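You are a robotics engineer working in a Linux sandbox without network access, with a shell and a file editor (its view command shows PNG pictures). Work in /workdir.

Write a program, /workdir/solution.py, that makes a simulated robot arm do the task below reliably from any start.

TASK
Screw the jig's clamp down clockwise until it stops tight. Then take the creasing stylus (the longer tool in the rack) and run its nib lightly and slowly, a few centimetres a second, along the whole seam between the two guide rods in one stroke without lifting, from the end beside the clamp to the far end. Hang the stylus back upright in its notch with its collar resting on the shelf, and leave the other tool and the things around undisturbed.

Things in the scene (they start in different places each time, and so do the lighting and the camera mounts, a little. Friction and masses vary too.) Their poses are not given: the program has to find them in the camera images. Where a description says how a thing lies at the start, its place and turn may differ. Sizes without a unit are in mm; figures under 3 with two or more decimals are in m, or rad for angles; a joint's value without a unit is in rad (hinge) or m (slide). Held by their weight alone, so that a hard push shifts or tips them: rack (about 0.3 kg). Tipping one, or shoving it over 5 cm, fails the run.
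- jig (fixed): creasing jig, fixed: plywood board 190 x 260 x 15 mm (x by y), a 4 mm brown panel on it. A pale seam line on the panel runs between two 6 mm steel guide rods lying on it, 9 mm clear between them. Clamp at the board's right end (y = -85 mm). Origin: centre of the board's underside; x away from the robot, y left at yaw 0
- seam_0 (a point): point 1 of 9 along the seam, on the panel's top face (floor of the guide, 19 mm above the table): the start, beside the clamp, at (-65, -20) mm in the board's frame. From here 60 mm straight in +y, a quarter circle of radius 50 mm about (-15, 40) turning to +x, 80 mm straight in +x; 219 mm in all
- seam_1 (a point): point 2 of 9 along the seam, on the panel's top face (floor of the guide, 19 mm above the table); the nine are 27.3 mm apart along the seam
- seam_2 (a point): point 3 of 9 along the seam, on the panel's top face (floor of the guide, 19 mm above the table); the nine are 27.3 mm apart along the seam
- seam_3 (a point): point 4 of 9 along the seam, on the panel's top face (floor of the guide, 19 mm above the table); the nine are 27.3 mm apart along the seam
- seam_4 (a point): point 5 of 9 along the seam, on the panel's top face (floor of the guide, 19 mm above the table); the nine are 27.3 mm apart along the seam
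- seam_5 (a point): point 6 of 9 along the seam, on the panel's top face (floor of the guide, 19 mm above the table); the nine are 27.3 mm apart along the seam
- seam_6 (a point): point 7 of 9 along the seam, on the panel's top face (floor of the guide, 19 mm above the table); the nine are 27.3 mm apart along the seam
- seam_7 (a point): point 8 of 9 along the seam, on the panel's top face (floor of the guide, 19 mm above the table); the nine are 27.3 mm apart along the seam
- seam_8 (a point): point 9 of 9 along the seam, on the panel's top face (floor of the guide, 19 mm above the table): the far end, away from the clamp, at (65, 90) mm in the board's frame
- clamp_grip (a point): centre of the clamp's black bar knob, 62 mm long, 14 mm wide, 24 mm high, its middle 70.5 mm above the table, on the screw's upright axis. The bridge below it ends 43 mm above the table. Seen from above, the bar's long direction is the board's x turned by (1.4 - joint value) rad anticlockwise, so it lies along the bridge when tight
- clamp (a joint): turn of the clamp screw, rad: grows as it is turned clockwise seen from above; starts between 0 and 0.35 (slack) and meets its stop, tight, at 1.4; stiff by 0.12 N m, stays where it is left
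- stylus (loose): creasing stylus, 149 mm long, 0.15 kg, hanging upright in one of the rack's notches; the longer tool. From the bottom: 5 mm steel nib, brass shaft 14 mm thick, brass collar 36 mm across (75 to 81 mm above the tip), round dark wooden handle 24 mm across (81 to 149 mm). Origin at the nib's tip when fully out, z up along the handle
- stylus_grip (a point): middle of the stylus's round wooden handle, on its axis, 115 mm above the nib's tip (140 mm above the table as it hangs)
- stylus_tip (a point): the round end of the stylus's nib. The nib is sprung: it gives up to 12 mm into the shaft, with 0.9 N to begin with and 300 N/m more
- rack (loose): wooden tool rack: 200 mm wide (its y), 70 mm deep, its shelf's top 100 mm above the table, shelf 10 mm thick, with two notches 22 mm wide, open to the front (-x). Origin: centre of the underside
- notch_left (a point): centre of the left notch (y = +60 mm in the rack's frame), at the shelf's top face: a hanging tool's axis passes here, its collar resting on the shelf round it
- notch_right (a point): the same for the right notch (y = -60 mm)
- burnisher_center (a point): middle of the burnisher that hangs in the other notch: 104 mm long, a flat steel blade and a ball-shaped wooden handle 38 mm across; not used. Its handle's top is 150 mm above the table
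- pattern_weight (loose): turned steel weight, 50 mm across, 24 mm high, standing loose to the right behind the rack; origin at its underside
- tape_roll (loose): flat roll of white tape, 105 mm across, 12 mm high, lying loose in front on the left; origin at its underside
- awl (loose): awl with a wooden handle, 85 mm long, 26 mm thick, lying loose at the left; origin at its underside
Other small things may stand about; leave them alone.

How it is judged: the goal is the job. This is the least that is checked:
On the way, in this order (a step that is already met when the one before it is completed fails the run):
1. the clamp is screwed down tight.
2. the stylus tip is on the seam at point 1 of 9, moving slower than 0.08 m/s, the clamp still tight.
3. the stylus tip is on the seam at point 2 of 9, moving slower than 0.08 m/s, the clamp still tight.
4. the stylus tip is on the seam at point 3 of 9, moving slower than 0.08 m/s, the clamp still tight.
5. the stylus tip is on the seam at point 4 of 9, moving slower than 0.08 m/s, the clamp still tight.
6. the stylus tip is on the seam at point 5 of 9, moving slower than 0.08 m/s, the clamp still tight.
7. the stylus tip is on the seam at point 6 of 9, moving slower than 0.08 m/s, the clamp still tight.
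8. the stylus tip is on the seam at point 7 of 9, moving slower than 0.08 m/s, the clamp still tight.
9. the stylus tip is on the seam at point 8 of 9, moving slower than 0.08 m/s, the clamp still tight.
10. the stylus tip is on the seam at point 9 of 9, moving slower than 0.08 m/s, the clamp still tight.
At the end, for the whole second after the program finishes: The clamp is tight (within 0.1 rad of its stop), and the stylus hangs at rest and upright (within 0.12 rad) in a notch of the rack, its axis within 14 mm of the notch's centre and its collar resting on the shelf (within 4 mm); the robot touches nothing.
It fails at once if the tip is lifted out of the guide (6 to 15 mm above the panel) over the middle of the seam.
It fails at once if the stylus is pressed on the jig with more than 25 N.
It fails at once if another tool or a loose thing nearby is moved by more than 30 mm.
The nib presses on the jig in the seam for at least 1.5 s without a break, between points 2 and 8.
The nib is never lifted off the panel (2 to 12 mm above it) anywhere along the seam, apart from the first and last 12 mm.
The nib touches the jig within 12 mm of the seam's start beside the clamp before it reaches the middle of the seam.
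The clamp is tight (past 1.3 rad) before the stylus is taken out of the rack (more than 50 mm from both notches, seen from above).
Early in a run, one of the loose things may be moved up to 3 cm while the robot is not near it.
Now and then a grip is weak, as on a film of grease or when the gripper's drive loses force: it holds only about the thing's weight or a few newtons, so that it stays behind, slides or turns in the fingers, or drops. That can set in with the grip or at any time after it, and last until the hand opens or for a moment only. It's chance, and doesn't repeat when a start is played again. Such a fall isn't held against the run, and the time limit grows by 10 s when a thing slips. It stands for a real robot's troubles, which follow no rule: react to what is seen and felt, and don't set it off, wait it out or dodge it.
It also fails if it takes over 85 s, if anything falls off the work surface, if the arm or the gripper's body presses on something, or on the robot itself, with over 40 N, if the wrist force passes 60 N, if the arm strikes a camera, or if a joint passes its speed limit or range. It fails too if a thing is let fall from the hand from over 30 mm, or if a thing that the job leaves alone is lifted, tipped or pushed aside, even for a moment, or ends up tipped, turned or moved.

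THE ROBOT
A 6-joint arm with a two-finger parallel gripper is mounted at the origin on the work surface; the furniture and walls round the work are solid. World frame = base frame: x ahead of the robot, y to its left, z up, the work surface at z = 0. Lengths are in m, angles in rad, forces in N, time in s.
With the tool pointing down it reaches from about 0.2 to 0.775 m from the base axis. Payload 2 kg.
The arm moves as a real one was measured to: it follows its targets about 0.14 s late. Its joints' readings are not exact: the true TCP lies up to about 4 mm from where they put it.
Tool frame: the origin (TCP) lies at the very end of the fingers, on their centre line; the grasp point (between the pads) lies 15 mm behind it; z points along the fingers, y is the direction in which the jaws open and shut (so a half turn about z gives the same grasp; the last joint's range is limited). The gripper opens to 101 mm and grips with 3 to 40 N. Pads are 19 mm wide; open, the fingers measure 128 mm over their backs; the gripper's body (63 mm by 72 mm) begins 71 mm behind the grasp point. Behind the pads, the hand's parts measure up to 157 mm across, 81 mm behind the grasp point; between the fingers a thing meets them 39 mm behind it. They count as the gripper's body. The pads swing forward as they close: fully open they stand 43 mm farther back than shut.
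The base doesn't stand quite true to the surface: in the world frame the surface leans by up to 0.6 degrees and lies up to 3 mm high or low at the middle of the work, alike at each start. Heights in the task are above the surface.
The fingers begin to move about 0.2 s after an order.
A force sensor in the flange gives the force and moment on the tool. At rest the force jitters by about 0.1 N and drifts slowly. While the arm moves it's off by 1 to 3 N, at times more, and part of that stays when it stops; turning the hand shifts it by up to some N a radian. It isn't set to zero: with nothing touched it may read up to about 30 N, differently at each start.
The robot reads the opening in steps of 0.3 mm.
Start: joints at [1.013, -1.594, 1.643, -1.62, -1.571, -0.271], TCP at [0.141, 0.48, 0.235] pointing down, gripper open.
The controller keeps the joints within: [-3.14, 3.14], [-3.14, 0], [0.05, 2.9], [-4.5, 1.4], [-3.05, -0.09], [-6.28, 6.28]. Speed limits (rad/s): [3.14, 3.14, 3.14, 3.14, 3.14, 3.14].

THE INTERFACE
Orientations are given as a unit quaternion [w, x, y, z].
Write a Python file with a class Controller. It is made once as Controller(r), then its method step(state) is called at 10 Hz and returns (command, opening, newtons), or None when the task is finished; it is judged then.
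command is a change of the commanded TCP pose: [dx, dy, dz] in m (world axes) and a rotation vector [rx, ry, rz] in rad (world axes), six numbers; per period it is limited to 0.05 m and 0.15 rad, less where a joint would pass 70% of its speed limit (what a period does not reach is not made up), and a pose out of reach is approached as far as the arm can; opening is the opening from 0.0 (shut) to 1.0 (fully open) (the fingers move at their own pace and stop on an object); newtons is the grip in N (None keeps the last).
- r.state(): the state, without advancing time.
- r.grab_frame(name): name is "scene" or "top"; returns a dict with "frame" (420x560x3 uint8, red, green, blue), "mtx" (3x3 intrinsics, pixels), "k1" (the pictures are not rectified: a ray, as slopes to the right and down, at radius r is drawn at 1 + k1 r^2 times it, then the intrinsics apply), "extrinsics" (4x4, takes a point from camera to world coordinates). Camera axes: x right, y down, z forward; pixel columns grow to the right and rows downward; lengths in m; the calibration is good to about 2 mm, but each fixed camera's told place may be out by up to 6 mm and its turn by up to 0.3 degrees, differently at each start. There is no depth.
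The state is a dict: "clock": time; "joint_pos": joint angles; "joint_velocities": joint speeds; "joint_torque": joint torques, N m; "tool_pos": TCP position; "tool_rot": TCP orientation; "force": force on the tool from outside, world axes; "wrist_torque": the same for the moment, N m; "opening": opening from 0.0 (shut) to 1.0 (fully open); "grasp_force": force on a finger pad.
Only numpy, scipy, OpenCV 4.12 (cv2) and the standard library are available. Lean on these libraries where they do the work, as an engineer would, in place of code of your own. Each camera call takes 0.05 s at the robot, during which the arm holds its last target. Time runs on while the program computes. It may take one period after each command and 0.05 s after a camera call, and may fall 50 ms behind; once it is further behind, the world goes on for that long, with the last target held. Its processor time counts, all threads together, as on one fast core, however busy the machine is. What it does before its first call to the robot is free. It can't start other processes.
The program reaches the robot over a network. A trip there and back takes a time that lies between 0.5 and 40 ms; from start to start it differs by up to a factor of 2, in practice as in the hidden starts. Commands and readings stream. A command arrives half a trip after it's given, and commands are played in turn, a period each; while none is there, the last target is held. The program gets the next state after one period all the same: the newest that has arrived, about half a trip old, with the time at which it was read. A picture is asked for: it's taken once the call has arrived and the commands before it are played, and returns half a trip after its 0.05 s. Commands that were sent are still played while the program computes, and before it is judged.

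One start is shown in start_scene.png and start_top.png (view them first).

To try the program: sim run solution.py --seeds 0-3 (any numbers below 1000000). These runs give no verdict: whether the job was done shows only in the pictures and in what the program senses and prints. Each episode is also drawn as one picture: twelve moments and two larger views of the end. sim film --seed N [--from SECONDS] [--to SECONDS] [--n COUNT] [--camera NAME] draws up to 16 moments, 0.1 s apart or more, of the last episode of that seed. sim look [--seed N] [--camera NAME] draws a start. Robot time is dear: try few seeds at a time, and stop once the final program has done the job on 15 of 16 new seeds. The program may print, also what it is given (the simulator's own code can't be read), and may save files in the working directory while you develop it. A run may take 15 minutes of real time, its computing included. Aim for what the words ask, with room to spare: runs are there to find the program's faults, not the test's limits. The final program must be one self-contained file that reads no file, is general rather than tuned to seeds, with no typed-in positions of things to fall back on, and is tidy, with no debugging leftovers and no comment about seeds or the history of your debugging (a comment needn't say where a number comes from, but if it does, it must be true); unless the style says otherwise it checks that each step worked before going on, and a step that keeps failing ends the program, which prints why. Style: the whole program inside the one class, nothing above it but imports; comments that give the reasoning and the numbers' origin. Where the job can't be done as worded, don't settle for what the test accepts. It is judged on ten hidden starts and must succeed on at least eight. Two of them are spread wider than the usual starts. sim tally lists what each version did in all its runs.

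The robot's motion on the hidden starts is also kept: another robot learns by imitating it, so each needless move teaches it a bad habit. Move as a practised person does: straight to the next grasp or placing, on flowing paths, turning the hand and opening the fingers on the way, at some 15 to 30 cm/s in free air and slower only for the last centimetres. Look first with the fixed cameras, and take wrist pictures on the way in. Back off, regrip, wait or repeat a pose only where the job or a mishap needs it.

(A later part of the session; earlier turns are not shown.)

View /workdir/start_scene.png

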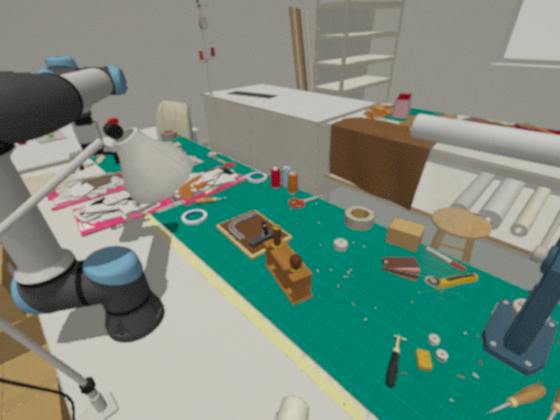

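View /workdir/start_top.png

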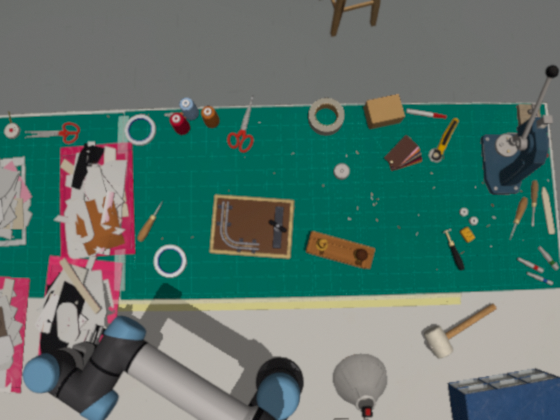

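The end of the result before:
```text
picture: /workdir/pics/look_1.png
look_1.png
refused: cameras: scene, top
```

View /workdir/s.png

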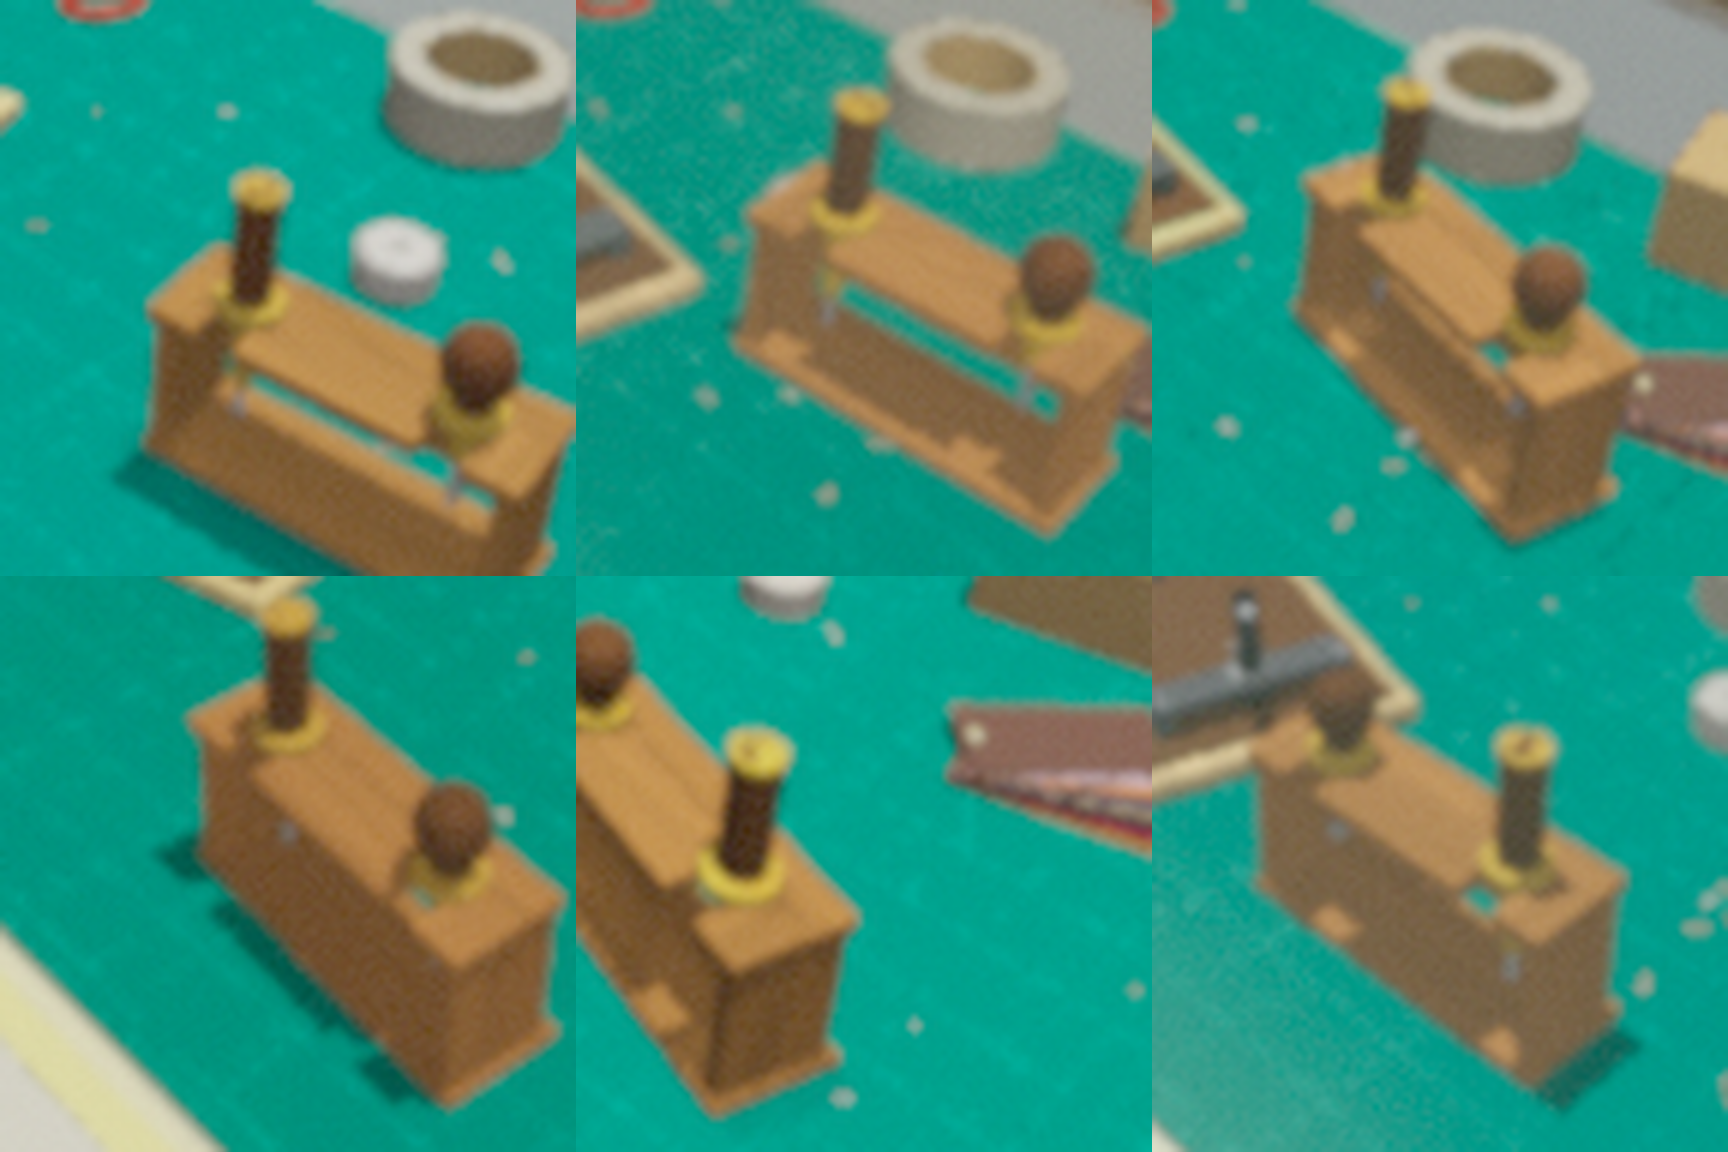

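```bash
cd /workdir; cat > per.py <<'E'
import pickle,cv2,numpy as np,time
def project(cam,P):
    T=cam['extrinsics']; q=(P-T[:3,3])@T[:3,:3]
    s=q[...,:2]/q[...,2:]
    s=s*(1+cam['k1']*(s*s).sum(-1,keepdims=True))
    K=cam['mtx']; return s*[K[0,0],K[1,1]]+K[:2,2]
def place(pose,P):
    c,s=np.cos(pose[2]),np.sin(pose[2])
    return np.asarray(P)@np.array([[c,s,0],[-s,c,0],[0,0,1]])+[pose[0],pose[1],0]
def ortho(cam,pose,hx,hy,z,res):
    X,Y=np.meshgrid(np.arange(hx,-hx-1e-9,-res),np.arange(hy,-hy-1e-9,-res),indexing='ij')
    P=place(pose,np.stack([X,Y,X*0+z],-1))
    uv=project(cam,P).astype(np.float32)
    return cv2.remap(cam['frame'].astype(np.float32),uv,None,cv2.INTER_CUBIC)
def load(i):
    d=pickle.load(open(f'data/s{i}.pk','rb'))
    return {n:dict(d[n][0]) for n in('top','scene')}
def find(cam,size,z):
    res=.004
    im=ortho(cam,(.5,0,0),.36,.68,z,res)
    w=np.clip((im[...,0]/(im[...,1]+5)-.3)/.5,0,1).astype(np.float32)
    best=(-9,)
    n=44
    X,Y=np.meshgrid(np.arange(n,-n-1,-1)*res,np.arange(n,-n-1,-1)*res,indexing='ij')
    for a in np.arange(-.7,.71,.05):
        u=X*np.cos(a)+Y*np.sin(a);v=-X*np.sin(a)+Y*np.cos(a)
        d=np.maximum(abs(u)-size[0]/2,abs(v)-size[1]/2)
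        i=(d<0);o=(d>0)&(d<.02)
        t=(i/i.sum()-o/o.sum()).astype(np.float32)
        s=cv2.filter2D(w,-1,t)
        _,m,_,l=cv2.minMaxLoc(s)
        if m>best[0]:best=(m,.86-l[1]*res,.68-l[0]*res,a)
    return best
def refine(cam,pose,size,z):
    pose=np.array(pose)
    for it in range(4):
        res=.001;hx,hy=size[0]/2+.02,size[1]/2+.02
        im=ortho(cam,pose,hx,hy,z,res)[...,0]
        def e(p): 
            g=np.diff(p);g=np.clip(g,0,None)**2;return (g*(np.arange(len(g))+.5)).sum()/g.sum()*res-.02
        H,W=im.shape
        t=[e(im[:32,30:W//2].mean(1)),e(im[:32,W//2:-30].mean(1))]
        b=[e(im[::-1][:32,30:W//2].mean(1)),e(im[::-1][:32,W//2:-30].mean(1))]
        l=e(im[30:-30,:32].mean(0));r=e(im[30:-30,::-1][:,:32].mean(0))
        dx=(sum(b)-sum(t))/4;dy=(r-l)/2;da=((t[0]-t[1])-(b[0]-b[1]))/2/(size[1]/2)
        pose[:2]=place(pose,[dx,dy,0])[:2];pose[2]+=da
    return pose
if __name__=='__main__':
    J=[];R=[];JS=[]
    for i in range(24):
        c=load(i)
        j=find(c['top'],(.19,.26),.015);r=find(c['top'],(.07,.2),.1)
        pj=refine(c['top'],j[1:],(.19,.26),.015);pr=refine(c['top'],r[1:],(.07,.2),.1)
        print(i,np.round(j,3),np.round(r,3),pj.round(4),pr.round(4))
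        J.append(ortho(c['top'],pj,.11,.15,.02,.00033));R.append(ortho(c['top'],pr,.06,.15,.1,.00033))
    cv2.imwrite('t.png',np.vstack([np.mean(J,0),np.median(R,0)])[...,::-1]*1.2)
E
python3 per.py
```

View /workdir/t.png

```text
0 [0.895 0.592 0.132 0.15 ] [ 0.902  0.388 -0.24  -0.1  ] [0.5922 0.1314 0.1662] [ 0.3882 -0.2415 -0.0845]
1 [ 0.885  0.528  0.06  -0.3  ] [ 0.918  0.44  -0.228  0.   ] [ 0.5295  0.0614 -0.2935] [ 0.4409 -0.2302  0.0135]
2 [0.893 0.488 0.112 0.05 ] [ 0.731  0.572 -0.392 -0.25 ] [0.4866 0.1136 0.0513] [ 0.5679 -0.394  -0.2662]
3 [ 0.869  0.528  0.072 -0.25 ] [ 0.775  0.556 -0.212 -0.3  ] [ 0.5302  0.0735 -0.2457] [ 0.5521 -0.2111 -0.3265]
4 [ 0.92  0.58  0.02 -0.25] [ 0.729  0.6   -0.296 -0.2  ] [ 0.5786  0.0194 -0.2563] [ 0.6014 -0.298  -0.2567]
5 [ 0.912  0.54   0.184 -0.15 ] [ 0.81   0.46  -0.336 -0.3  ] [ 0.5391  0.1851 -0.1319] [ 0.4606 -0.3359 -0.3273]
6 [ 0.892  0.576  0.18  -0.05 ] [ 0.835  0.52  -0.212 -0.15 ] [ 0.5747  0.1811 -0.0706] [ 0.5191 -0.214  -0.1789]
7 [0.887 0.52  0.148 0.15 ] [ 0.849  0.508 -0.312  0.15 ] [0.5192 0.1495 0.1731] [ 0.5099 -0.319   0.1353]
8 [ 0.884  0.5    0.088 -0.15 ] [ 0.839  0.372 -0.348  0.05 ] [ 0.5016  0.0902 -0.1616] [ 0.3734 -0.3608  0.0621]
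9 [0.884 0.516 0.116 0.15 ] [ 0.819  0.44  -0.364 -0.15 ] [0.5179 0.1175 0.1714] [ 0.4389 -0.3621 -0.1602]
10 [ 0.885  0.508 -0.024 -0.2  ] [ 0.764  0.584 -0.3    0.1  ] [ 0.5079 -0.0247 -0.2114] [ 0.5853 -0.311   0.0691]
11 [ 0.903  0.504  0.052 -0.2  ] [ 0.729  0.552 -0.396 -0.25 ] [ 0.505   0.0507 -0.195 ] [ 0.5502 -0.3978 -0.2791]
12 [ 0.887  0.52   0.128 -0.3  ] [ 0.903  0.38  -0.24  -0.3  ] [ 0.5199  0.1298 -0.2825] [ 0.3799 -0.2415 -0.2832]
13 [0.869 0.476 0.16  0.05 ] [ 0.873  0.484 -0.232 -0.2  ] [0.4749 0.1614 0.03  ] [ 0.4827 -0.2322 -0.1882]
14 [0.893 0.544 0.14  0.2  ] [ 0.705  0.62  -0.236  0.05 ] [0.5435 0.1399 0.2195] [ 0.6193 -0.2417  0.0145]
15 [ 0.894  0.496  0.06  -0.25 ] [ 0.839  0.404 -0.388 -0.15 ] [ 0.4947  0.06   -0.27  ] [ 0.4034 -0.3958 -0.1747]
16 [ 0.889  0.528  0.164 -0.15 ] [ 0.85   0.476 -0.26  -0.2  ] [ 0.5265  0.1636 -0.1582] [ 0.4765 -0.2623 -0.2088]
17 [ 0.895  0.592  0.044 -0.1  ] [ 0.779  0.592 -0.252  0.1  ] [ 0.5927  0.0421 -0.089 ] [ 0.5937 -0.2564  0.0844]
18 [ 0.891  0.588  0.192 -0.25 ] [ 0.85   0.512 -0.212 -0.05 ] [ 0.5867  0.1939 -0.2497] [ 0.511  -0.2111 -0.0609]
19 [ 0.892  0.604  0.12  -0.25 ] [ 0.893  0.412 -0.212 -0.1  ] [ 0.603   0.1199 -0.2601] [ 0.4097 -0.2151 -0.0774]
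20 [0.853 0.596 0.14  0.05 ] [ 0.858  0.436 -0.324  0.15 ] [0.594  0.1398 0.0189] [ 0.435  -0.3215  0.1497]
21 [ 0.87   0.56   0.032 -0.25 ] [ 0.765  0.568 -0.272 -0.25 ] [ 0.5589  0.03   -0.2467] [ 0.5677 -0.2745 -0.2946]
22 [0.889 0.608 0.036 0.1  ] [ 0.905  0.404 -0.232  0.05 ] [0.607  0.0368 0.0892] [ 0.4028 -0.231   0.0658]
23 [ 0.881  0.488  0.208 -0.25 ] [ 0.802  0.544 -0.204 -0.25 ] [ 0.4875  0.2076 -0.2367] [ 0.5415 -0.205  -0.2467]
[ WARN:0@6.632] global loadsave.cpp:1063 imwrite_ Unsupported depth image for selected encoder is fallbacked to CV_8U.
```

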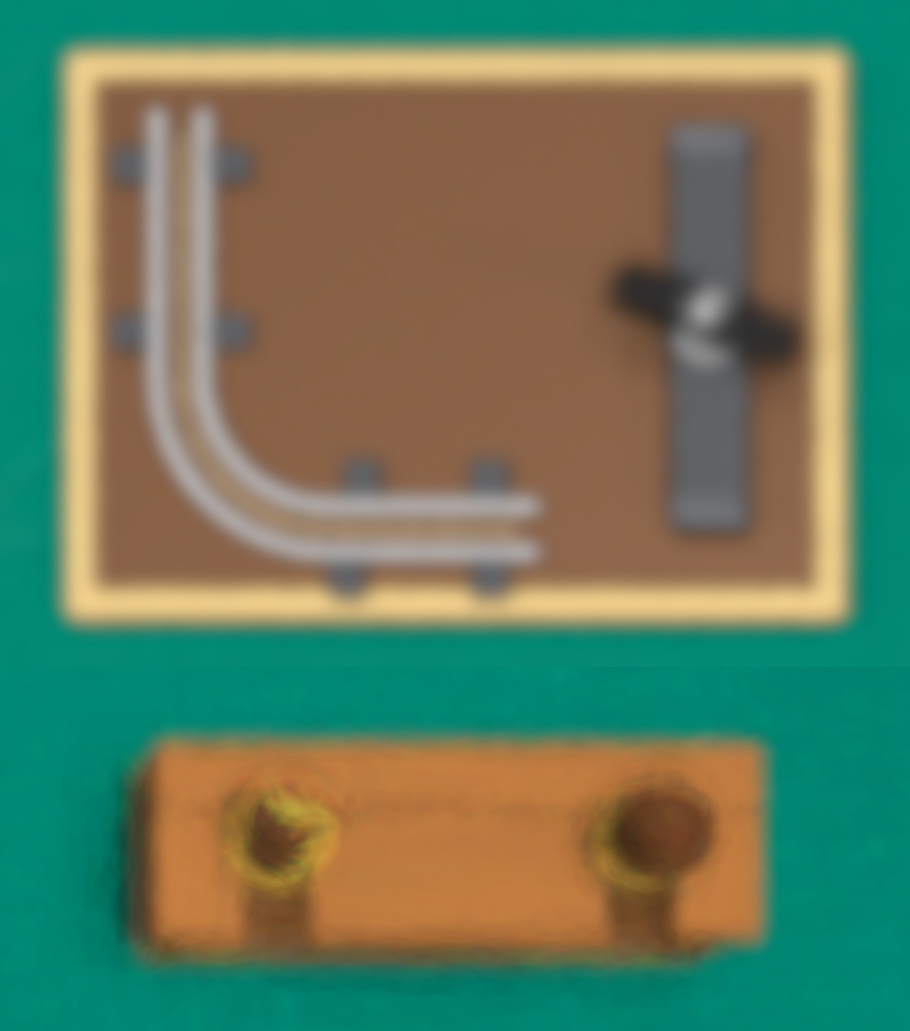

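```bash
cd /workdir; cat > fit.py <<'E'
from per import *
from scipy.optimize import least_squares
def box(x,y,hx,hy,*zs):
    return np.array([[x+a*hx,y+b*hy,z] for a in(-1,1) for b in(-1,1) for z in zs])
def disc(r,*zs):
    a=np.arange(14)*2*np.pi/14
    return np.vstack([np.c_[r*np.cos(a),r*np.sin(a),a*0+z] for z in zs])
def seam(s):
    a=np.clip((s-.06)/.05,0,np.pi/2)
    e=max(s-.06-.025*np.pi,0)
    return np.array([-.015-.05*np.cos(a)+e,.04+.05*np.sin(a)+min(s-.06,0),.019]),np.pi/2-a
RODS=[]
for side in(-1,1):
    ss=np.r_[-.009,np.linspace(.06,.06+.025*np.pi,7),.2275]
    ends=[]
    for s in ss:
        p,h=seam(s);n=np.array([-np.sin(h),np.cos(h),0])
        ends.append([p+n*(side*.0075+.003*np.cos(b))+[0,0,.003+.003*np.sin(b)] for b in np.arange(6)*np.pi/3])
    RODS+=[('rod',np.vstack(ends[i:i+2])) for i in range(len(ss)-1)]
def jig(v,cx=0,cy=-.085):
    parts=[('edge',box(0,0,.095,.13,0,.015)),('board',box(0,0,.095,.13,.015)),('panel',box(0,0,.083,.118,.015,.019)),*RODS,
      ('bside',box(0,-.085,.068,.012,.025,.043)),('bridge',box(0,-.085,.068,.012,.043)),
      ('screw',disc(.007,.043,.058)+[cx,cy,0]),('knob',place((cx,cy,v[3]),box(0,0,.031,.007,.0585,.0825))),('hub',disc(.006,.083)+[cx,cy,0])]
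    return [(n,place(v,p)) for n,p in parts]
def stylus():
    return [('collar',disc(.018,.075,.081)),('handle',disc(.012,.081,.145)),('cap',disc(.014,.145,.149))]
BALL=np.vstack([disc(.019*np.cos(b),.131+.019*np.sin(b)) for b in np.linspace(-1.3,1.3,7)])
def rack(v,side,nx=0.005):
    parts=[('foot',box(0,0,.035,.1,0,.008)),('inner',box(0,.095,.035,.005,.008,.09)),('inner',box(0,0,.035,.09,.008)),('wall',box(0,-.095,.035,.005,0,.09)),('wall',box(0,0,.035,.1,.09,.1)),
      ('shelf',box(0,0,.035,.1,.1)),('notch',box(-.01,.06,.025,.011,.1)),('notch',box(-.01,-.06,.025,.011,.1)),
      ('collar',disc(.018,.1,.106)+[v[5],-side*.06,0]),('ball',BALL+[v[5],-side*.06,0])]
    parts+=[(n,p+[v[3],side*.06+v[4],.025]) for n,p in stylus()]
    return [(n,place(v,p)) for n,p in parts]
S=4
def fit(cam,model,v,steps,its=6,dbg=None,blur=.9):
    parts=model(v);names=['bg']+list(dict.fromkeys(n for n,_ in parts))
    uv=project(cam,np.vstack([p for _,p in parts]))
    lo=np.maximum(uv.min(0).astype(int)-7,0);hi=np.minimum(uv.max(0).astype(int)+9,[560,420])
    img=cam['frame'][lo[1]:hi[1],lo[0]:hi[0]].astype(np.float32);h,w=img.shape[:2]
    def draw(v):
        parts=model(v);lab=np.zeros((h*S,w*S),np.uint8)
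        uv=np.round(((project(cam,np.vstack([p for _,p in parts]))-lo+.5)*S-.5)*16).astype(np.int32)
        k=0
        for n,p in parts:
            cv2.fillConvexPoly(lab,cv2.convexHull(uv[k:k+len(p)]),names.index(n),shift=4);k+=len(p)
        return lab
    soft=lambda a:cv2.GaussianBlur(cv2.resize(a,(w,h),interpolation=cv2.INTER_AREA).astype(np.float32),(0,0),blur)
    v=np.array(v,float);wt=np.ones(h*w,np.float32);y=img.reshape(-1,3)
    for it in range(its):
        lab=draw(v)
        A=np.stack([soft(cv2.compare(lab,i,cv2.CMP_EQ)).ravel()/255 for i in range(len(names))],1)
        near=cv2.dilate((A[:,0]<.9).reshape(h,w).astype(np.uint8),np.ones((7,7))).ravel()
        Aw=A*(wt*near)[:,None]
        col=np.linalg.solve(Aw.T@A+.05*np.eye(len(names)),Aw.T@y+.05*100)
        lut=np.zeros((256,1,3),np.uint8);lut[:len(names),0]=np.clip(col,0,255)
        paint=lambda l:soft(cv2.applyColorMap(l,lut)).reshape(-1,3)
        r=y-paint(lab);e=(r*r).sum(1);wt=1/(1+e/30**2)
        J=np.stack([(paint(draw(v+d))-paint(draw(v-d))).ravel()/2 for d in np.diag(steps)],1)
        Jw=J*np.repeat(wt*near,3)[:,None]
        dv=np.linalg.solve(Jw.T@J+50*np.eye(len(v)),Jw.T@r.ravel());v+=np.clip(dv*1.3,-4,4)*steps
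        if abs(dv).max()<.05:break
    if dbg is not None:
        z=np.zeros((110,220,3),np.uint8);z[:h,:w]=img[:110,:110];z[:h,110:110+w]=(y-r).reshape(h,w,3)[:110,:110];dbg.append(z)
    return v,np.log1p(e/900)[near>0].mean(),it,dict(zip(names,col.round()))
if __name__=='__main__':
    cv2.setNumThreads(1);D=[];out=[]
    np.set_printoptions(precision=4,suppress=True,linewidth=200)
    for i in range(24):
        c=load(i);dbg=D if i<8 else None
        j=find(c['top'],(.19,.26),.015);r=find(c['top'],(.07,.2),.1)
        t=time.time()
        a=fit(c['top'],lambda v:jig(v,v[4],v[5]),[*j[1:],1.22,0,-.085],[.001,.001,.01,.05,.001,.001],10,dbg)
        b=fit(c['scene'],lambda v:jig(v,v[4],v[5]),a[0],[.0015,.0015,.01,.05,.001,.001],15,dbg)
        rs=[fit(c['top'],lambda v:rack(v,s),[*r[1:],.005,0,.005],[.001,.001,.01,.001,.001,.001],2)[1] for s in(1,-1)]
        s=1 if rs[0]<rs[1] else -1
        e=fit(c['top'],lambda v:rack(v,s),[*r[1:],.005,0,.005],[.001,.001,.01,.001,.001,.001],10,dbg)
        f=fit(c['scene'],lambda v:rack(v,s),e[0]+np.r_[(b[0]-a[0])[:3],0,0,0],[.001,.001,.01,.001,.001,.001],15,dbg)
        print(i,'J',a[0],round(a[1],2),a[2],(b[0]-a[0])*1000,round(b[1],2),b[2]);print('   R',s,np.round(rs,2),e[0],e[2],(f[0]-e[0])*1000,round(f[1],2),f[2],round(time.time()-t,2))
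        out.append([a[0],b[0],e[0],f[0]])
    print(np.mean(out,0),np.std(out,0));print(a[3],e[3],f[3],sep='\n')
    cv2.imwrite('t.png',cv2.resize(np.vstack([np.hstack(D[k:k+4]) for k in range(0,32,4)]),None,fx=2,fy=2,interpolation=cv2.INTER_CUBIC)[...,::-1])
E
OMP_NUM_THREADS=1 python3 fit.py
```

View /workdir/t.png

```text
0 J [ 0.5924  0.1316  0.1659  1.2314 -0.001  -0.084 ] 0.13 3 [  8.2198  -6.6824   1.8101 -95.66     0.7985  -0.6415] 0.26 14
   R 1 [0.36 0.37] [ 0.3875 -0.2416 -0.0854 -0.0009 -0.0012 -0.0013] 9 [ 7.6024 -7.1283 -7.7384  2.3704  4.628   1.3671] 0.4 14 0.46
Traceback (most recent call last):
  File "/workdir/fit.py", line 72, in <module>
    a=fit(c['top'],lambda v:jig(v,v[4],v[5]),[*j[1:],1.22,0,-.085],[.001,.001,.01,.05,.001,.001],10,dbg)
  File "/workdir/fit.py", line 63, in fit
    z=np.zeros((110,220,3),np.uint8);z[:h,:w]=img[:110,:110];z[:h,110:110+w]=(y-r).reshape(h,w,3)[:110,:110];dbg.append(z)
                                     ~^^^^^^^
ValueError: could not broadcast input array from shape (98,110,3) into shape (98,112,3)
```

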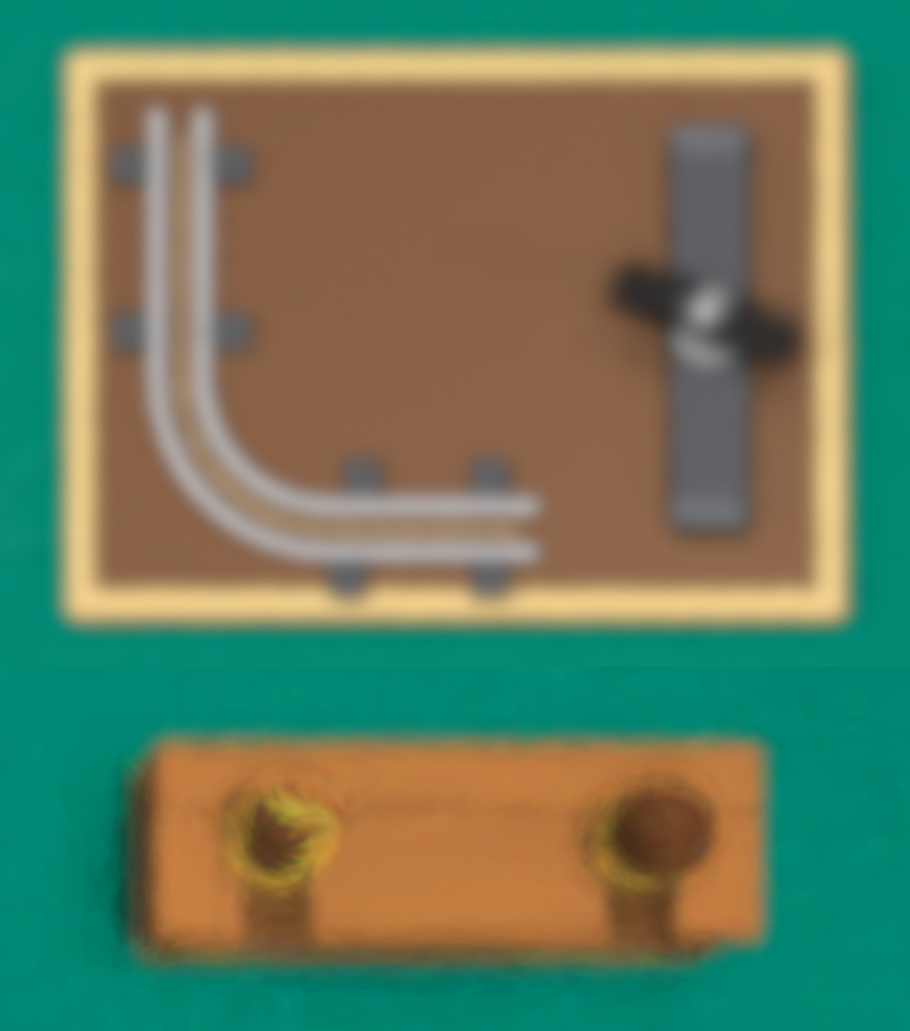

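```bash
cd /workdir; python3 - <<'E'
s=open('fit.py').read()
s=s.replace("z=np.zeros((110,220,3),np.uint8);z[:h,:w]=img[:110,:110];z[:h,110:110+w]=(y-r).reshape(h,w,3)[:110,:110];dbg.append(z)","pad=lambda a:np.pad(a,((0,110),(0,110),(0,0)))[:110,:110];dbg.append(np.hstack([pad(img),pad((y-r).reshape(h,w,3))]).astype(np.uint8))")
s=s.replace("rs=[fit(c['top'],lambda v:rack(v,s),[*r[1:],.005,0,.005],[.001,.001,.01,.001,.001,.001],2)[1] for s in(1,-1)]",
"rs=[-np.percentile(ortho(c['top'],place(r[1:],[0,s*.06,0])[:2].tolist()+[0],.009,.009,z,.003)@[0,1,-1],50) for s in(1,-1) for z in[.16]]")
s=s.replace(".005,0,.005]","0,0,0]")
open('fit.py','w').write(s)
E
OMP_NUM_THREADS=1 python3 fit.py
```

View /workdir/t.png

```text
0 J [ 0.5924  0.1316  0.1659  1.2314 -0.001  -0.084 ] 0.13 3 [  8.2198  -6.6824   1.8101 -95.66     0.7985  -0.6415] 0.26 14
   R 1 [-87.23 -19.83] [ 0.3874 -0.2416 -0.0857 -0.0009 -0.0012 -0.0013] 4 [ 7.4962 -7.0381 -5.3161  2.5774  4.5885  1.3481] 0.4 14 0.4
1 J [ 0.5298  0.0615 -0.2934  1.2303  0.0007 -0.0855] 0.13 9 [-0.3438  3.6145  0.4904 -5.4162  1.9237  4.1662] 0.43 14
   R -1 [-20.24 -68.53] [ 0.4408 -0.2327  0.0162  0.0001 -0.0016 -0.0009] 5 [  1.4705   2.5801 -18.8791   2.7556   3.1323   0.9519] 0.46 10 0.46
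2 J [ 0.4867  0.1137  0.0515  1.1722  0.0003 -0.0849] 0.15 9 [ -1.2193   5.2312   5.6547 -41.9889   0.6876   2.0897] 0.18 7
   R -1 [-19.92 -71.14] [ 0.5721 -0.3961 -0.2648  0.002  -0.0014  0.0004] 9 [ 3.285   9.5416  1.8523 -1.2049  2.7366 -1.8066] 0.46 10 0.4
3 J [ 0.5305  0.0736 -0.2449  1.234   0.0021 -0.0872] 0.24 9 [ -7.4029   3.9394   1.6504 -41.64    -0.1111   4.2375] 0.33 8
   R -1 [-20.88 -68.99] [ 0.5583 -0.2138 -0.3081 -0.001  -0.0015 -0.    ] 9 [ -7.1626   3.849  -26.0839   2.3573   4.3406  -2.3022] 0.52 9 0.4
4 J [ 0.579   0.0193 -0.2556  1.0372 -0.0003 -0.0841] 0.12 6 [ 3.048   2.314  11.794  40.211   1.6578  1.5137] 0.19 11
   R 1 [-46.37 -24.58] [ 0.6059 -0.3018 -0.2595 -0.0065  0.0038  0.0001] 9 [ 9.12    0.0684 -7.3854  8.634   0.6758 -1.7899] 0.47 14 0.47
5 J [ 0.5395  0.1854 -0.1313  1.2304  0.0002 -0.0842] 0.12 9 [  0.4117   0.7746  13.2501 -34.7333  -0.1243   1.2576] 0.28 14
   R -1 [ -22.12 -103.47] [ 0.4629 -0.3367 -0.3256  0.0015 -0.0012  0.0009] 7 [ 7.6186  0.7979 -7.2507  0.1606  4.2132 -2.7161] 0.4 10 0.46
6 J [ 0.5752  0.1817 -0.0706  1.287  -0.0017 -0.0847] 0.09 7 [ 3.7402 10.3696  3.0415 10.5226  3.1745  1.9914] 0.16 14
   R -1 [-17.99 -75.43] [ 0.5209 -0.2151 -0.1789  0.0011 -0.0018 -0.0006] 5 [  6.2225   9.1087 -10.189    0.611    4.3018  -1.1342] 0.31 14 0.43
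7 J [ 0.5195  0.1498  0.173   1.2802 -0.0009 -0.0845] 0.15 4 [ -6.2845   7.6875   1.8521 -65.3553   0.2445  -2.9014] 0.22 14
   R 1 [-63.43 -20.2 ] [ 0.5098 -0.3212  0.1289  0.0014 -0.0015  0.0004] 8 [-3.6025  4.3119  1.222   1.6409  3.9284 -0.2559] 0.56 14 0.47
8 J [ 0.5019  0.0902 -0.1609  1.1158 -0.0011 -0.0847] 0.1 3 [ -4.8517  -0.0072  -4.1539 -19.6149   2.4378   1.0561] 0.2 14
   R 1 [-55.59 -18.47] [ 0.3735 -0.3619  0.0632 -0.0025 -0.0014 -0.0025] 9 [-5.9078  1.6917 -6.5892  3.1282  3.0407  1.4595] 0.35 14 0.48
9 J [ 0.5183  0.1177  0.1721  1.1885 -0.0001 -0.0851] 0.14 3 [ 6.5582  2.885   7.9564 -3.8137 -0.5169  0.23  ] 0.17 14
   R -1 [-24.53 -88.9 ] [ 0.4401 -0.3652 -0.1618  0.0016 -0.0034  0.0008] 8 [11.1368  3.513  -4.6048 -0.21    5.7059 -2.2642] 0.36 14 0.46
10 J [ 0.508  -0.0246 -0.2116  1.1775 -0.0003 -0.0843] 0.13 2 [  7.8438   5.1859   2.2863 -35.9445   1.1932   0.6119] 0.16 9
   R 1 [-50.72 -18.08] [ 0.5886 -0.3122  0.0727 -0.0035  0.0206  0.0012] 9 [ 13.8177   2.016   -2.0312   4.0743 -17.0406  -4.9674] 0.37 14 0.39
11 J [ 0.5053  0.0508 -0.1949  1.076  -0.0011 -0.0842] 0.11 5 [ -0.4112  -6.3979   6.3986 -24.5701   1.6247   1.5118] 0.19 14
   R 1 [-69.23 -20.04] [ 0.5543 -0.4004 -0.2921  0.0018 -0.0012  0.0002] 9 [ 4.719  -5.0698 -0.6451 -1.5007  3.2257 -0.2434] 0.42 14 0.5
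12 J [ 0.5201  0.1301 -0.2817  1.2152  0.0003 -0.085 ] 0.21 5 [ -0.0127  -4.1999   3.0641 -10.7991   1.9609   5.0539] 0.32 14
   R 1 [-67.76 -20.39] [ 0.3789 -0.2444 -0.287   0.0018 -0.0003 -0.0009] 9 [  4.412    0.0724 -10.5922  -1.4435   5.0551   0.6268] 0.51 14 0.46
13 J [ 0.4746  0.162   0.0309  1.1136  0.     -0.0852] 0.13 6 [-4.3711  1.1636  3.6044 -6.6091  1.7626  2.7659] 0.22 9
   R 1 [-95.95 -21.49] [ 0.4836 -0.2332 -0.1898 -0.0021  0.0002  0.0017] 9 [-1.365   1.7956 -9.1646  3.1873  3.6111 -1.7366] 0.34 14 0.41
14 J [ 0.5441  0.1403  0.2199  1.1239  0.0014 -0.085 ] 0.13 9 [ 4.0132  4.5558  0.8062 -1.8401 -0.6754 -1.0331] 0.15 14
   R 1 [-53.79 -22.55] [ 0.6268 -0.2424  0.013  -0.0067 -0.0006  0.0006] 9 [  7.6128   2.5427 -22.8624   4.1968   3.1699  -2.922 ] 0.47 14 0.53
15 J [ 0.4948  0.0601 -0.2711  1.3489 -0.0007 -0.0843] 0.12 6 [  4.4331  -4.3998  -1.7712 -53.0325   1.5029   0.8639] 0.2 10
   R 1 [-61.06 -18.59] [ 0.4033 -0.3968 -0.175  -0.0011  0.0029  0.    ] 9 [  3.124   -4.8545 -16.4516   1.9729  -0.3519  -0.3305] 0.35 14 0.5
16 J [ 0.5267  0.164  -0.1586  1.2957 -0.0011 -0.0849] 0.1 5 [6.9542 3.1559 8.4043 0.948  1.799  1.1523] 0.22 14
   R -1 [-21.53 -75.87] [ 0.4759 -0.2648 -0.2103  0.0018 -0.0013  0.0004] 6 [11.0246  2.4943 -5.3271  1.1203  4.7792 -1.8678] 0.34 14 0.42
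17 J [ 0.5931  0.0422 -0.09    1.327  -0.001  -0.0843] 0.13 7 [  6.5702   8.2501  -2.7882 -73.0626   3.3535   2.6328] 0.34 14
   R 1 [-70.19 -23.66] [ 0.595  -0.2569  0.0819 -0.0046  0.0014  0.0003] 8 [ 8.0604  9.3338 -7.1213  6.1618 -0.1171 -1.1362] 0.53 14 0.45
18 J [ 0.587   0.1942 -0.2498  1.19    0.0014 -0.0857] 0.12 9 [ 3.3551 -7.2603 -2.524  13.4988 -0.0291  1.2666] 0.23 14
   R 1 [-85.75 -19.71] [ 0.5135 -0.2128 -0.0581  0.0028 -0.0016  0.0016] 7 [  3.7064  -9.4534 -15.2346  -2.2761   3.728   -1.1338] 0.38 14 0.47
19 J [ 0.6033  0.1202 -0.2613  1.2534 -0.0003 -0.0845] 0.09 9 [-12.4426  -8.716    3.6513 -10.7535   1.2772   3.6548] 0.29 14
   R 1 [-104.25  -18.64] [ 0.4098 -0.2149 -0.0759 -0.001  -0.0016 -0.0002] 7 [-9.0916 -5.4971 -7.9632  1.9703  4.4844 -0.1154] 0.43 14 0.49
20 J [ 0.5948  0.14    0.0169  1.3807  0.0006 -0.084 ] 0.22 6 [ 7.4968  7.6724  0.4795 41.981  -1.1526 -0.3963] 0.2 14
   R -1 [-15.06 -39.99] [ 0.4355 -0.3246  0.1367  0.0012 -0.0015 -0.0009] 9 [ 3.3323  7.3169 14.7478  1.9893  2.5247  1.5575] 0.45 14 0.46
21 J [ 0.5593  0.0302 -0.2467  1.3838 -0.0016 -0.0849] 0.13 9 [   3.0172    4.9926    2.0966 -112.6287    3.1296    1.1922] 0.24 7
   R -1 [-17.27 -66.88] [ 0.5703 -0.2757 -0.2899  0.0009 -0.001  -0.    ] 9 [  5.5677   1.5502 -10.2827   2.5309   5.0553  -2.6111] 0.54 9 0.38
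22 J [ 0.6075  0.037   0.0895  1.3442 -0.0005 -0.0851] 0.15 3 [ -6.7     -0.8315  -1.9169 -46.1163  -0.1131  -0.2516] 0.35 14
   R 1 [-117.84  -23.84] [ 0.4031 -0.2333  0.0649 -0.0015 -0.0006 -0.0008] 7 [-4.1897  2.2169 -5.8564  4.6257  3.018   0.5192] 0.49 14 0.41
23 J [ 0.4877  0.2084 -0.236   1.1623  0.001  -0.0859] 0.26 9 [-2.9646  3.7082  3.4742 72.0956  2.0909  7.8677] 0.38 14
   R 1 [-59.06 -19.66] [ 0.5457 -0.2068 -0.2413  0.0015 -0.0002  0.0002] 9 [  0.7443   5.2915 -13.1726  -0.5602   4.4416  -0.1326] 0.36 5 0.41
[[ 0.5408  0.1075 -0.1016  1.225  -0.0001 -0.0848]
 [ 0.5416  0.109  -0.0987  1.204   0.001  -0.0832]
 [ 0.494  -0.2836 -0.1178 -0.0005  0.0002  0.    ]
 [ 0.4974 -0.282  -0.1259  0.0014  0.0028 -0.0009]] [[0.0407 0.0613 0.1677 0.0926 0.001  0.0007]
 [0.0417 0.0614 0.1677 0.0852 0.001  0.0019]
 [0.0781 0.0639 0.1523 0.0026 0.0045 0.0009]
 [0.0803 0.0639 0.1549 0.0013 0.001  0.0011]]
{'bg': array([ 1., 91., 75.]), 'edge': array([   3., -190., -146.]), 'board': array([189., 151.,  96.]), 'panel': array([84., 55., 36.]), 'rod': array([138., 139., 147.]), 'bside': array([-27.,  -2.,  22.]), 'bridge': array([71., 68., 71.]), 'screw': array([116., 115., 115.]), 'knob': array([25., 22., 22.]), 'hub': array([144., 137., 140.])}
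{'bg': array([ 0., 91., 75.]), 'foot': array([-190.,  221.,  211.]), 'inner': array([88., 66., 41.]), 'wall': array([40., 39., 23.]), 'shelf': array([116.,  73.,  36.]), 'notch': array([99., 61., 29.]), 'collar': array([157., 120.,  41.]), 'ball': array([72., 41., 22.]), 'handle': array([53., 33., 15.]), 'cap': array([144., 102.,  40.])}
{'bg': array([ -0., 137., 115.]), 'foot': array([ 10., 141., 127.]), 'inner': array([110.,  82.,  47.]), 'wall': array([101.,  75.,  44.]), 'shelf': array([148., 106.,  58.]), 'notch': array([101.,  83.,  52.]), 'collar': array([138., 112.,  47.]), 'ball': array([83., 59., 39.]), 'handle': array([71., 57., 40.]), 'cap': array([179., 142.,  73.])}
```

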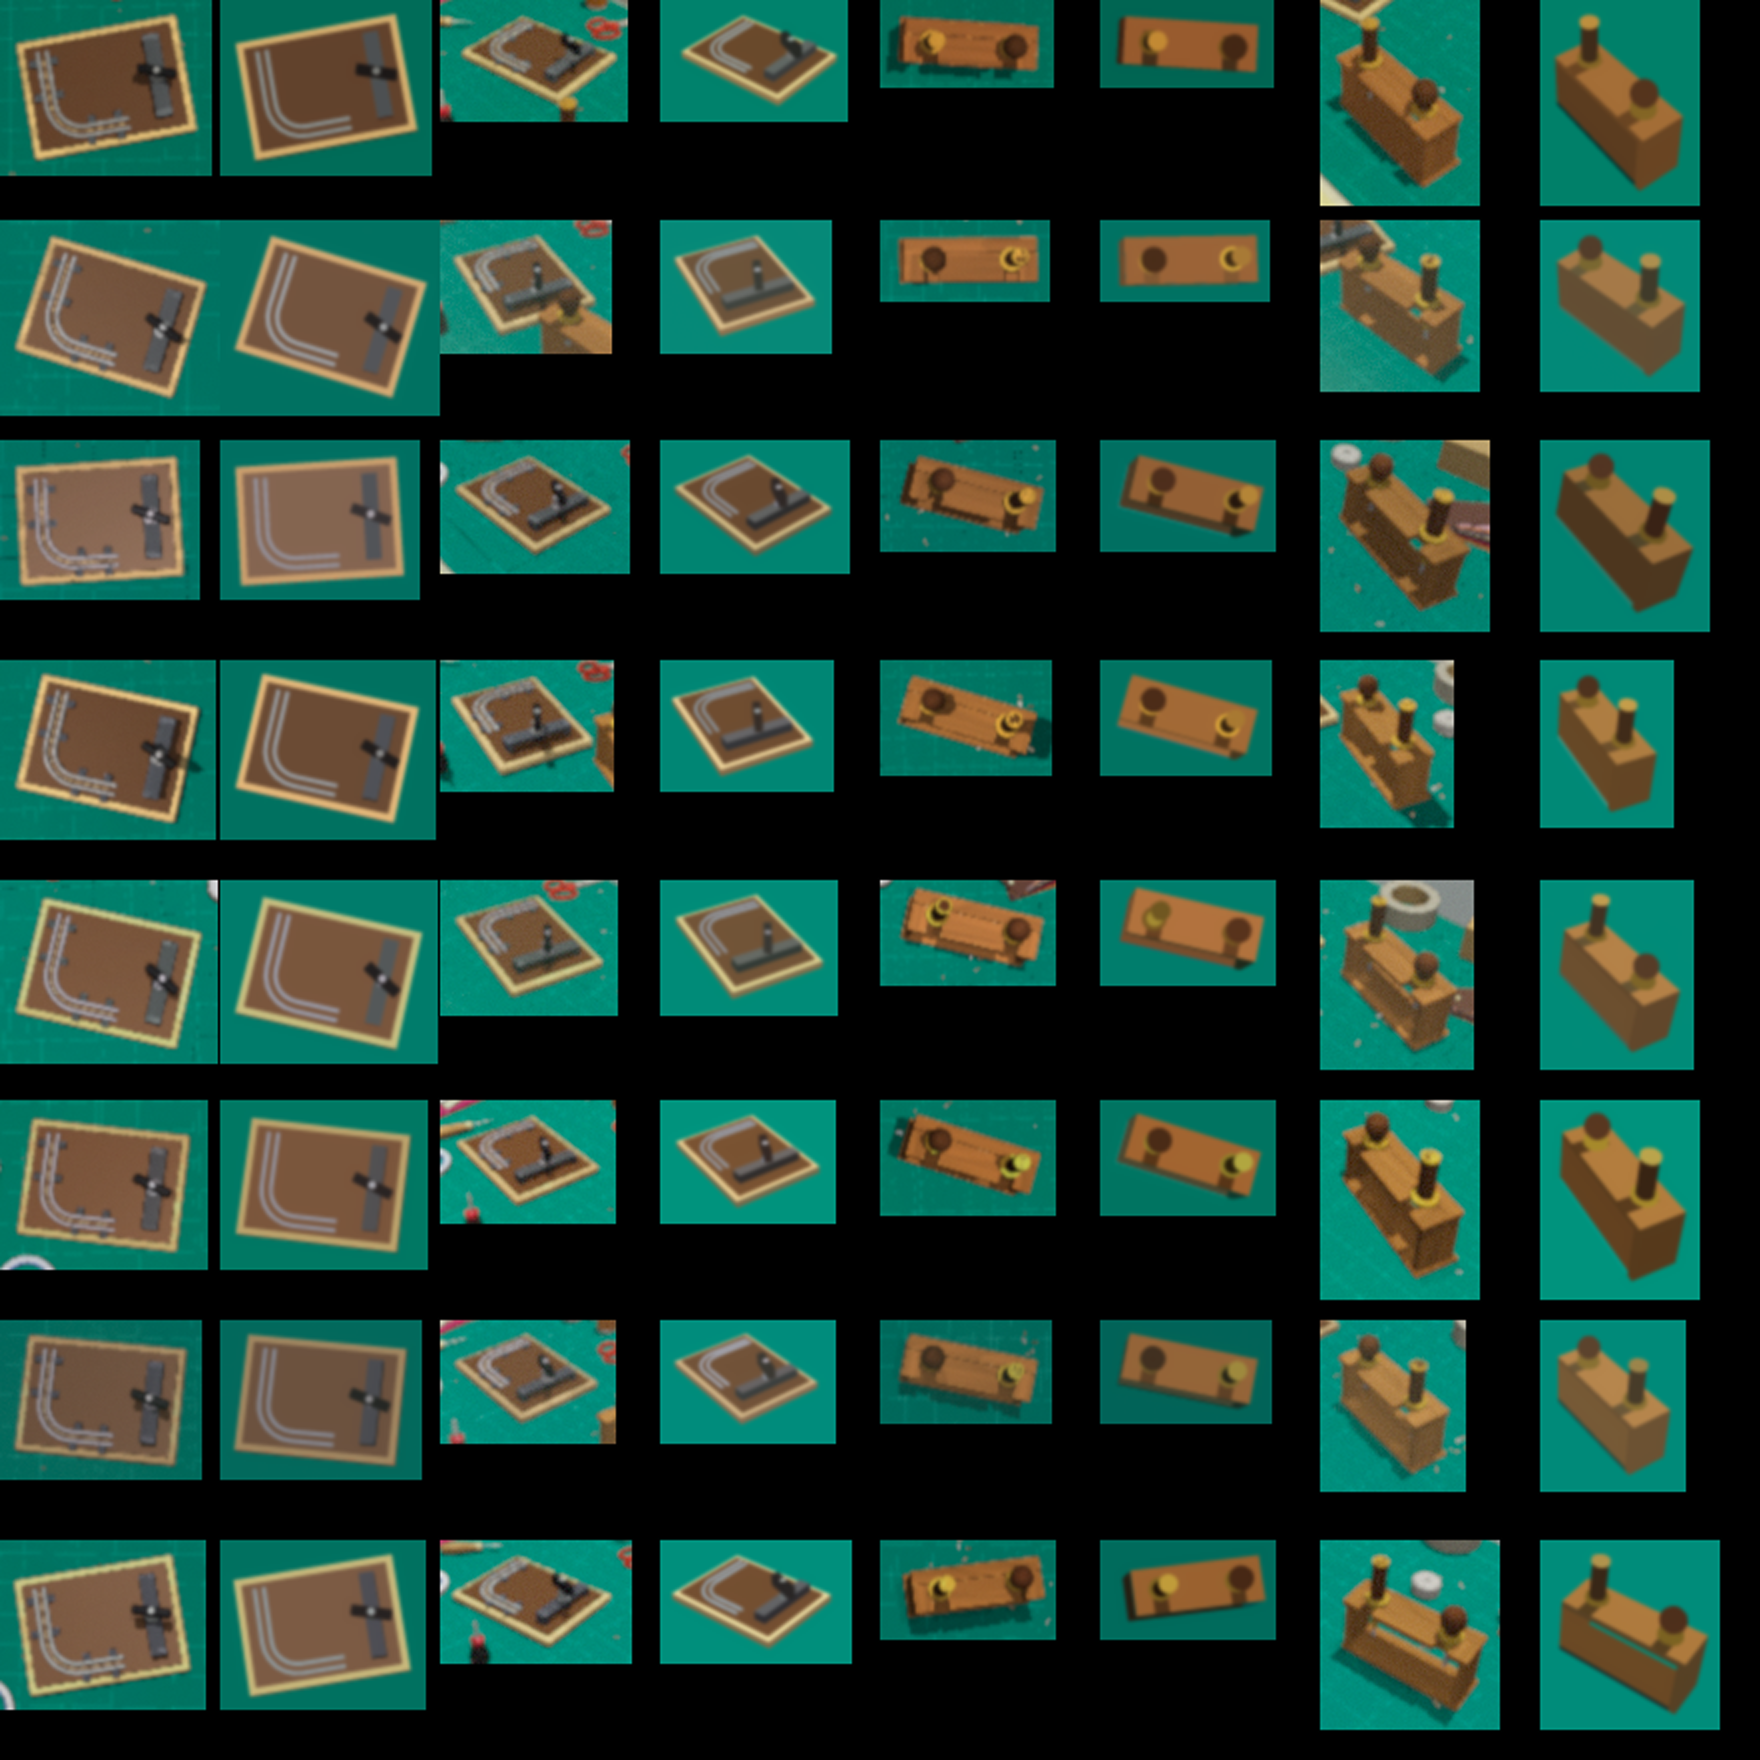

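```bash
cd /workdir; python3 - <<'E'
s=open('fit.py').read()
s=s.replace("col=np.linalg.solve(Aw.T@A+.05*np.eye(len(names)),Aw.T@y+.05*100)","col=np.linalg.solve(Aw.T@A+.7*np.eye(len(names)),Aw.T@y+.7*np.array([COL[n] for n in names]))")
s=s.replace("S=4\n","""S=4
COL=dict(bg=(0,120,100),edge=(150,130,80),board=(200,170,115),panel=(115,80,55),rod=(160,160,165),bside=(50,50,52),bridge=(80,80,85),screw=(130,130,130),knob=(30,28,28),hub=(170,170,170),
foot=(140,95,50),inner=(100,68,36),wall=(100,68,36),shelf=(160,105,55),notch=(105,70,38),collar=(175,145,50),ball=(80,48,30),handle=(55,38,25),cap=(190,155,60))
""")
open('fit.py','w').write(s)
E
cat > dims.py <<'E'
from fit import *
np.set_printoptions(precision=4,suppress=True,linewidth=200)
def rack2(v,side):
    bx,by,bz,wx,wy,sx,sy,cr,bz2,rz=v[3:]
    parts=[('wall',box(0,0,bx,by,0,bz)),('foot',box(0,0,bx,by,bz)),('inner',box(0,0,.033,.09,bz)),('inner',box(0,wy-.005,wx,.005,bz,.09)),('wall',box(0,-wy+.005,wx,.005,bz,.09)),('wall',box(0,0,sx,sy,.09,.1)),
      ('shelf',box(0,0,sx,sy,.1)),('notch',box(-.012,.06,.023,.011,.1)),('notch',box(-.012,-.06,.023,.011,.1)),
      ('collar',disc(.018,.1,.106)+[0,-side*.06,0]),('ball',BALL+[0,-side*.06,bz2])]
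    parts+=[(n,p+[0,side*.06,.025]) for n,p in [('collar',disc(.018,.075,.081)),('handle',disc(.012,.081,.145)),('cap',disc(cr,.145+rz,.149+rz))]]
    return [(n,place(v,p)) for n,p in parts]
O=[];D=[]
for i in range(24):
    c=load(i);r=find(c['top'],(.07,.2),.1)
    rs=[-np.percentile(ortho(c['top'],place(r[1:],[0,s*.06,0])[:2].tolist()+[0],.009,.009,.16,.003)@[0,1,-1],50) for s in(1,-1)]
    s=1 if rs[0]<rs[1] else -1
    d=[.04,.103,.008,.035,.1,.035,.1,.014,0,0];o=[];v=r[1:]
    for n in('top','scene'):
        v=fit(c[n],lambda v:rack2(np.r_[v,d],s),v,[.001,.001,.01],12,blur=.75)[0]
        w=fit(c[n],lambda v:rack2(v,s),np.r_[v,d],[.001,.001,.01]+[.001]*10,8,D if i<16 else None,blur=.75)
        o.append(np.r_[w[0][3:],w[1]])
    O.append(o)
print(np.median(O,0),np.std(O,0),sep='\n')
cv2.imwrite('t.png',cv2.resize(np.vstack([np.hstack(D[k:k+4]) for k in range(0,32,4)]),None,fx=2,fy=2,interpolation=cv2.INTER_CUBIC)[...,::-1])
for b in(.5,.6,.7,.8,.9,1):
    q=[]
    for i in range(4):
        c=load(i);j=find(c['top'],(.19,.26),.015)
        a=fit(c['top'],jig,[*j[1:],1.22],[.001,.001,.01,.05],8,blur=b);q.append([a[1],fit(c['scene'],jig,a[0],[.001,.001,.01,.05],12,blur=b)[1]])
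    print(b,np.mean(q,0))
E
OMP_NUM_THREADS=1 python3 dims.py
```

```text
[[ 0.0411  0.1034  0.005   0.0311  0.1012  0.0328  0.1003  0.0124 -0.0099 -0.003   0.2089]
 [ 0.0342  0.1021  0.0046  0.0264  0.1001  0.0335  0.101   0.0138 -0.0008  0.0014  0.3776]]
[[0.0043 0.0073 0.0075 0.0017 0.0015 0.0006 0.0007 0.0012 0.0052 0.0055 0.0768]
 [0.0078 0.005  0.0044 0.0019 0.002  0.0004 0.0007 0.003  0.002  0.0019 0.0841]]
0.5 [0.2367 0.416 ]
0.6 [0.2026 0.3657]
0.7 [0.1821 0.3395]
0.8 [0.1702 0.3166]
0.9 [0.1655 0.3043]
1 [0.1667 0.2986]
```

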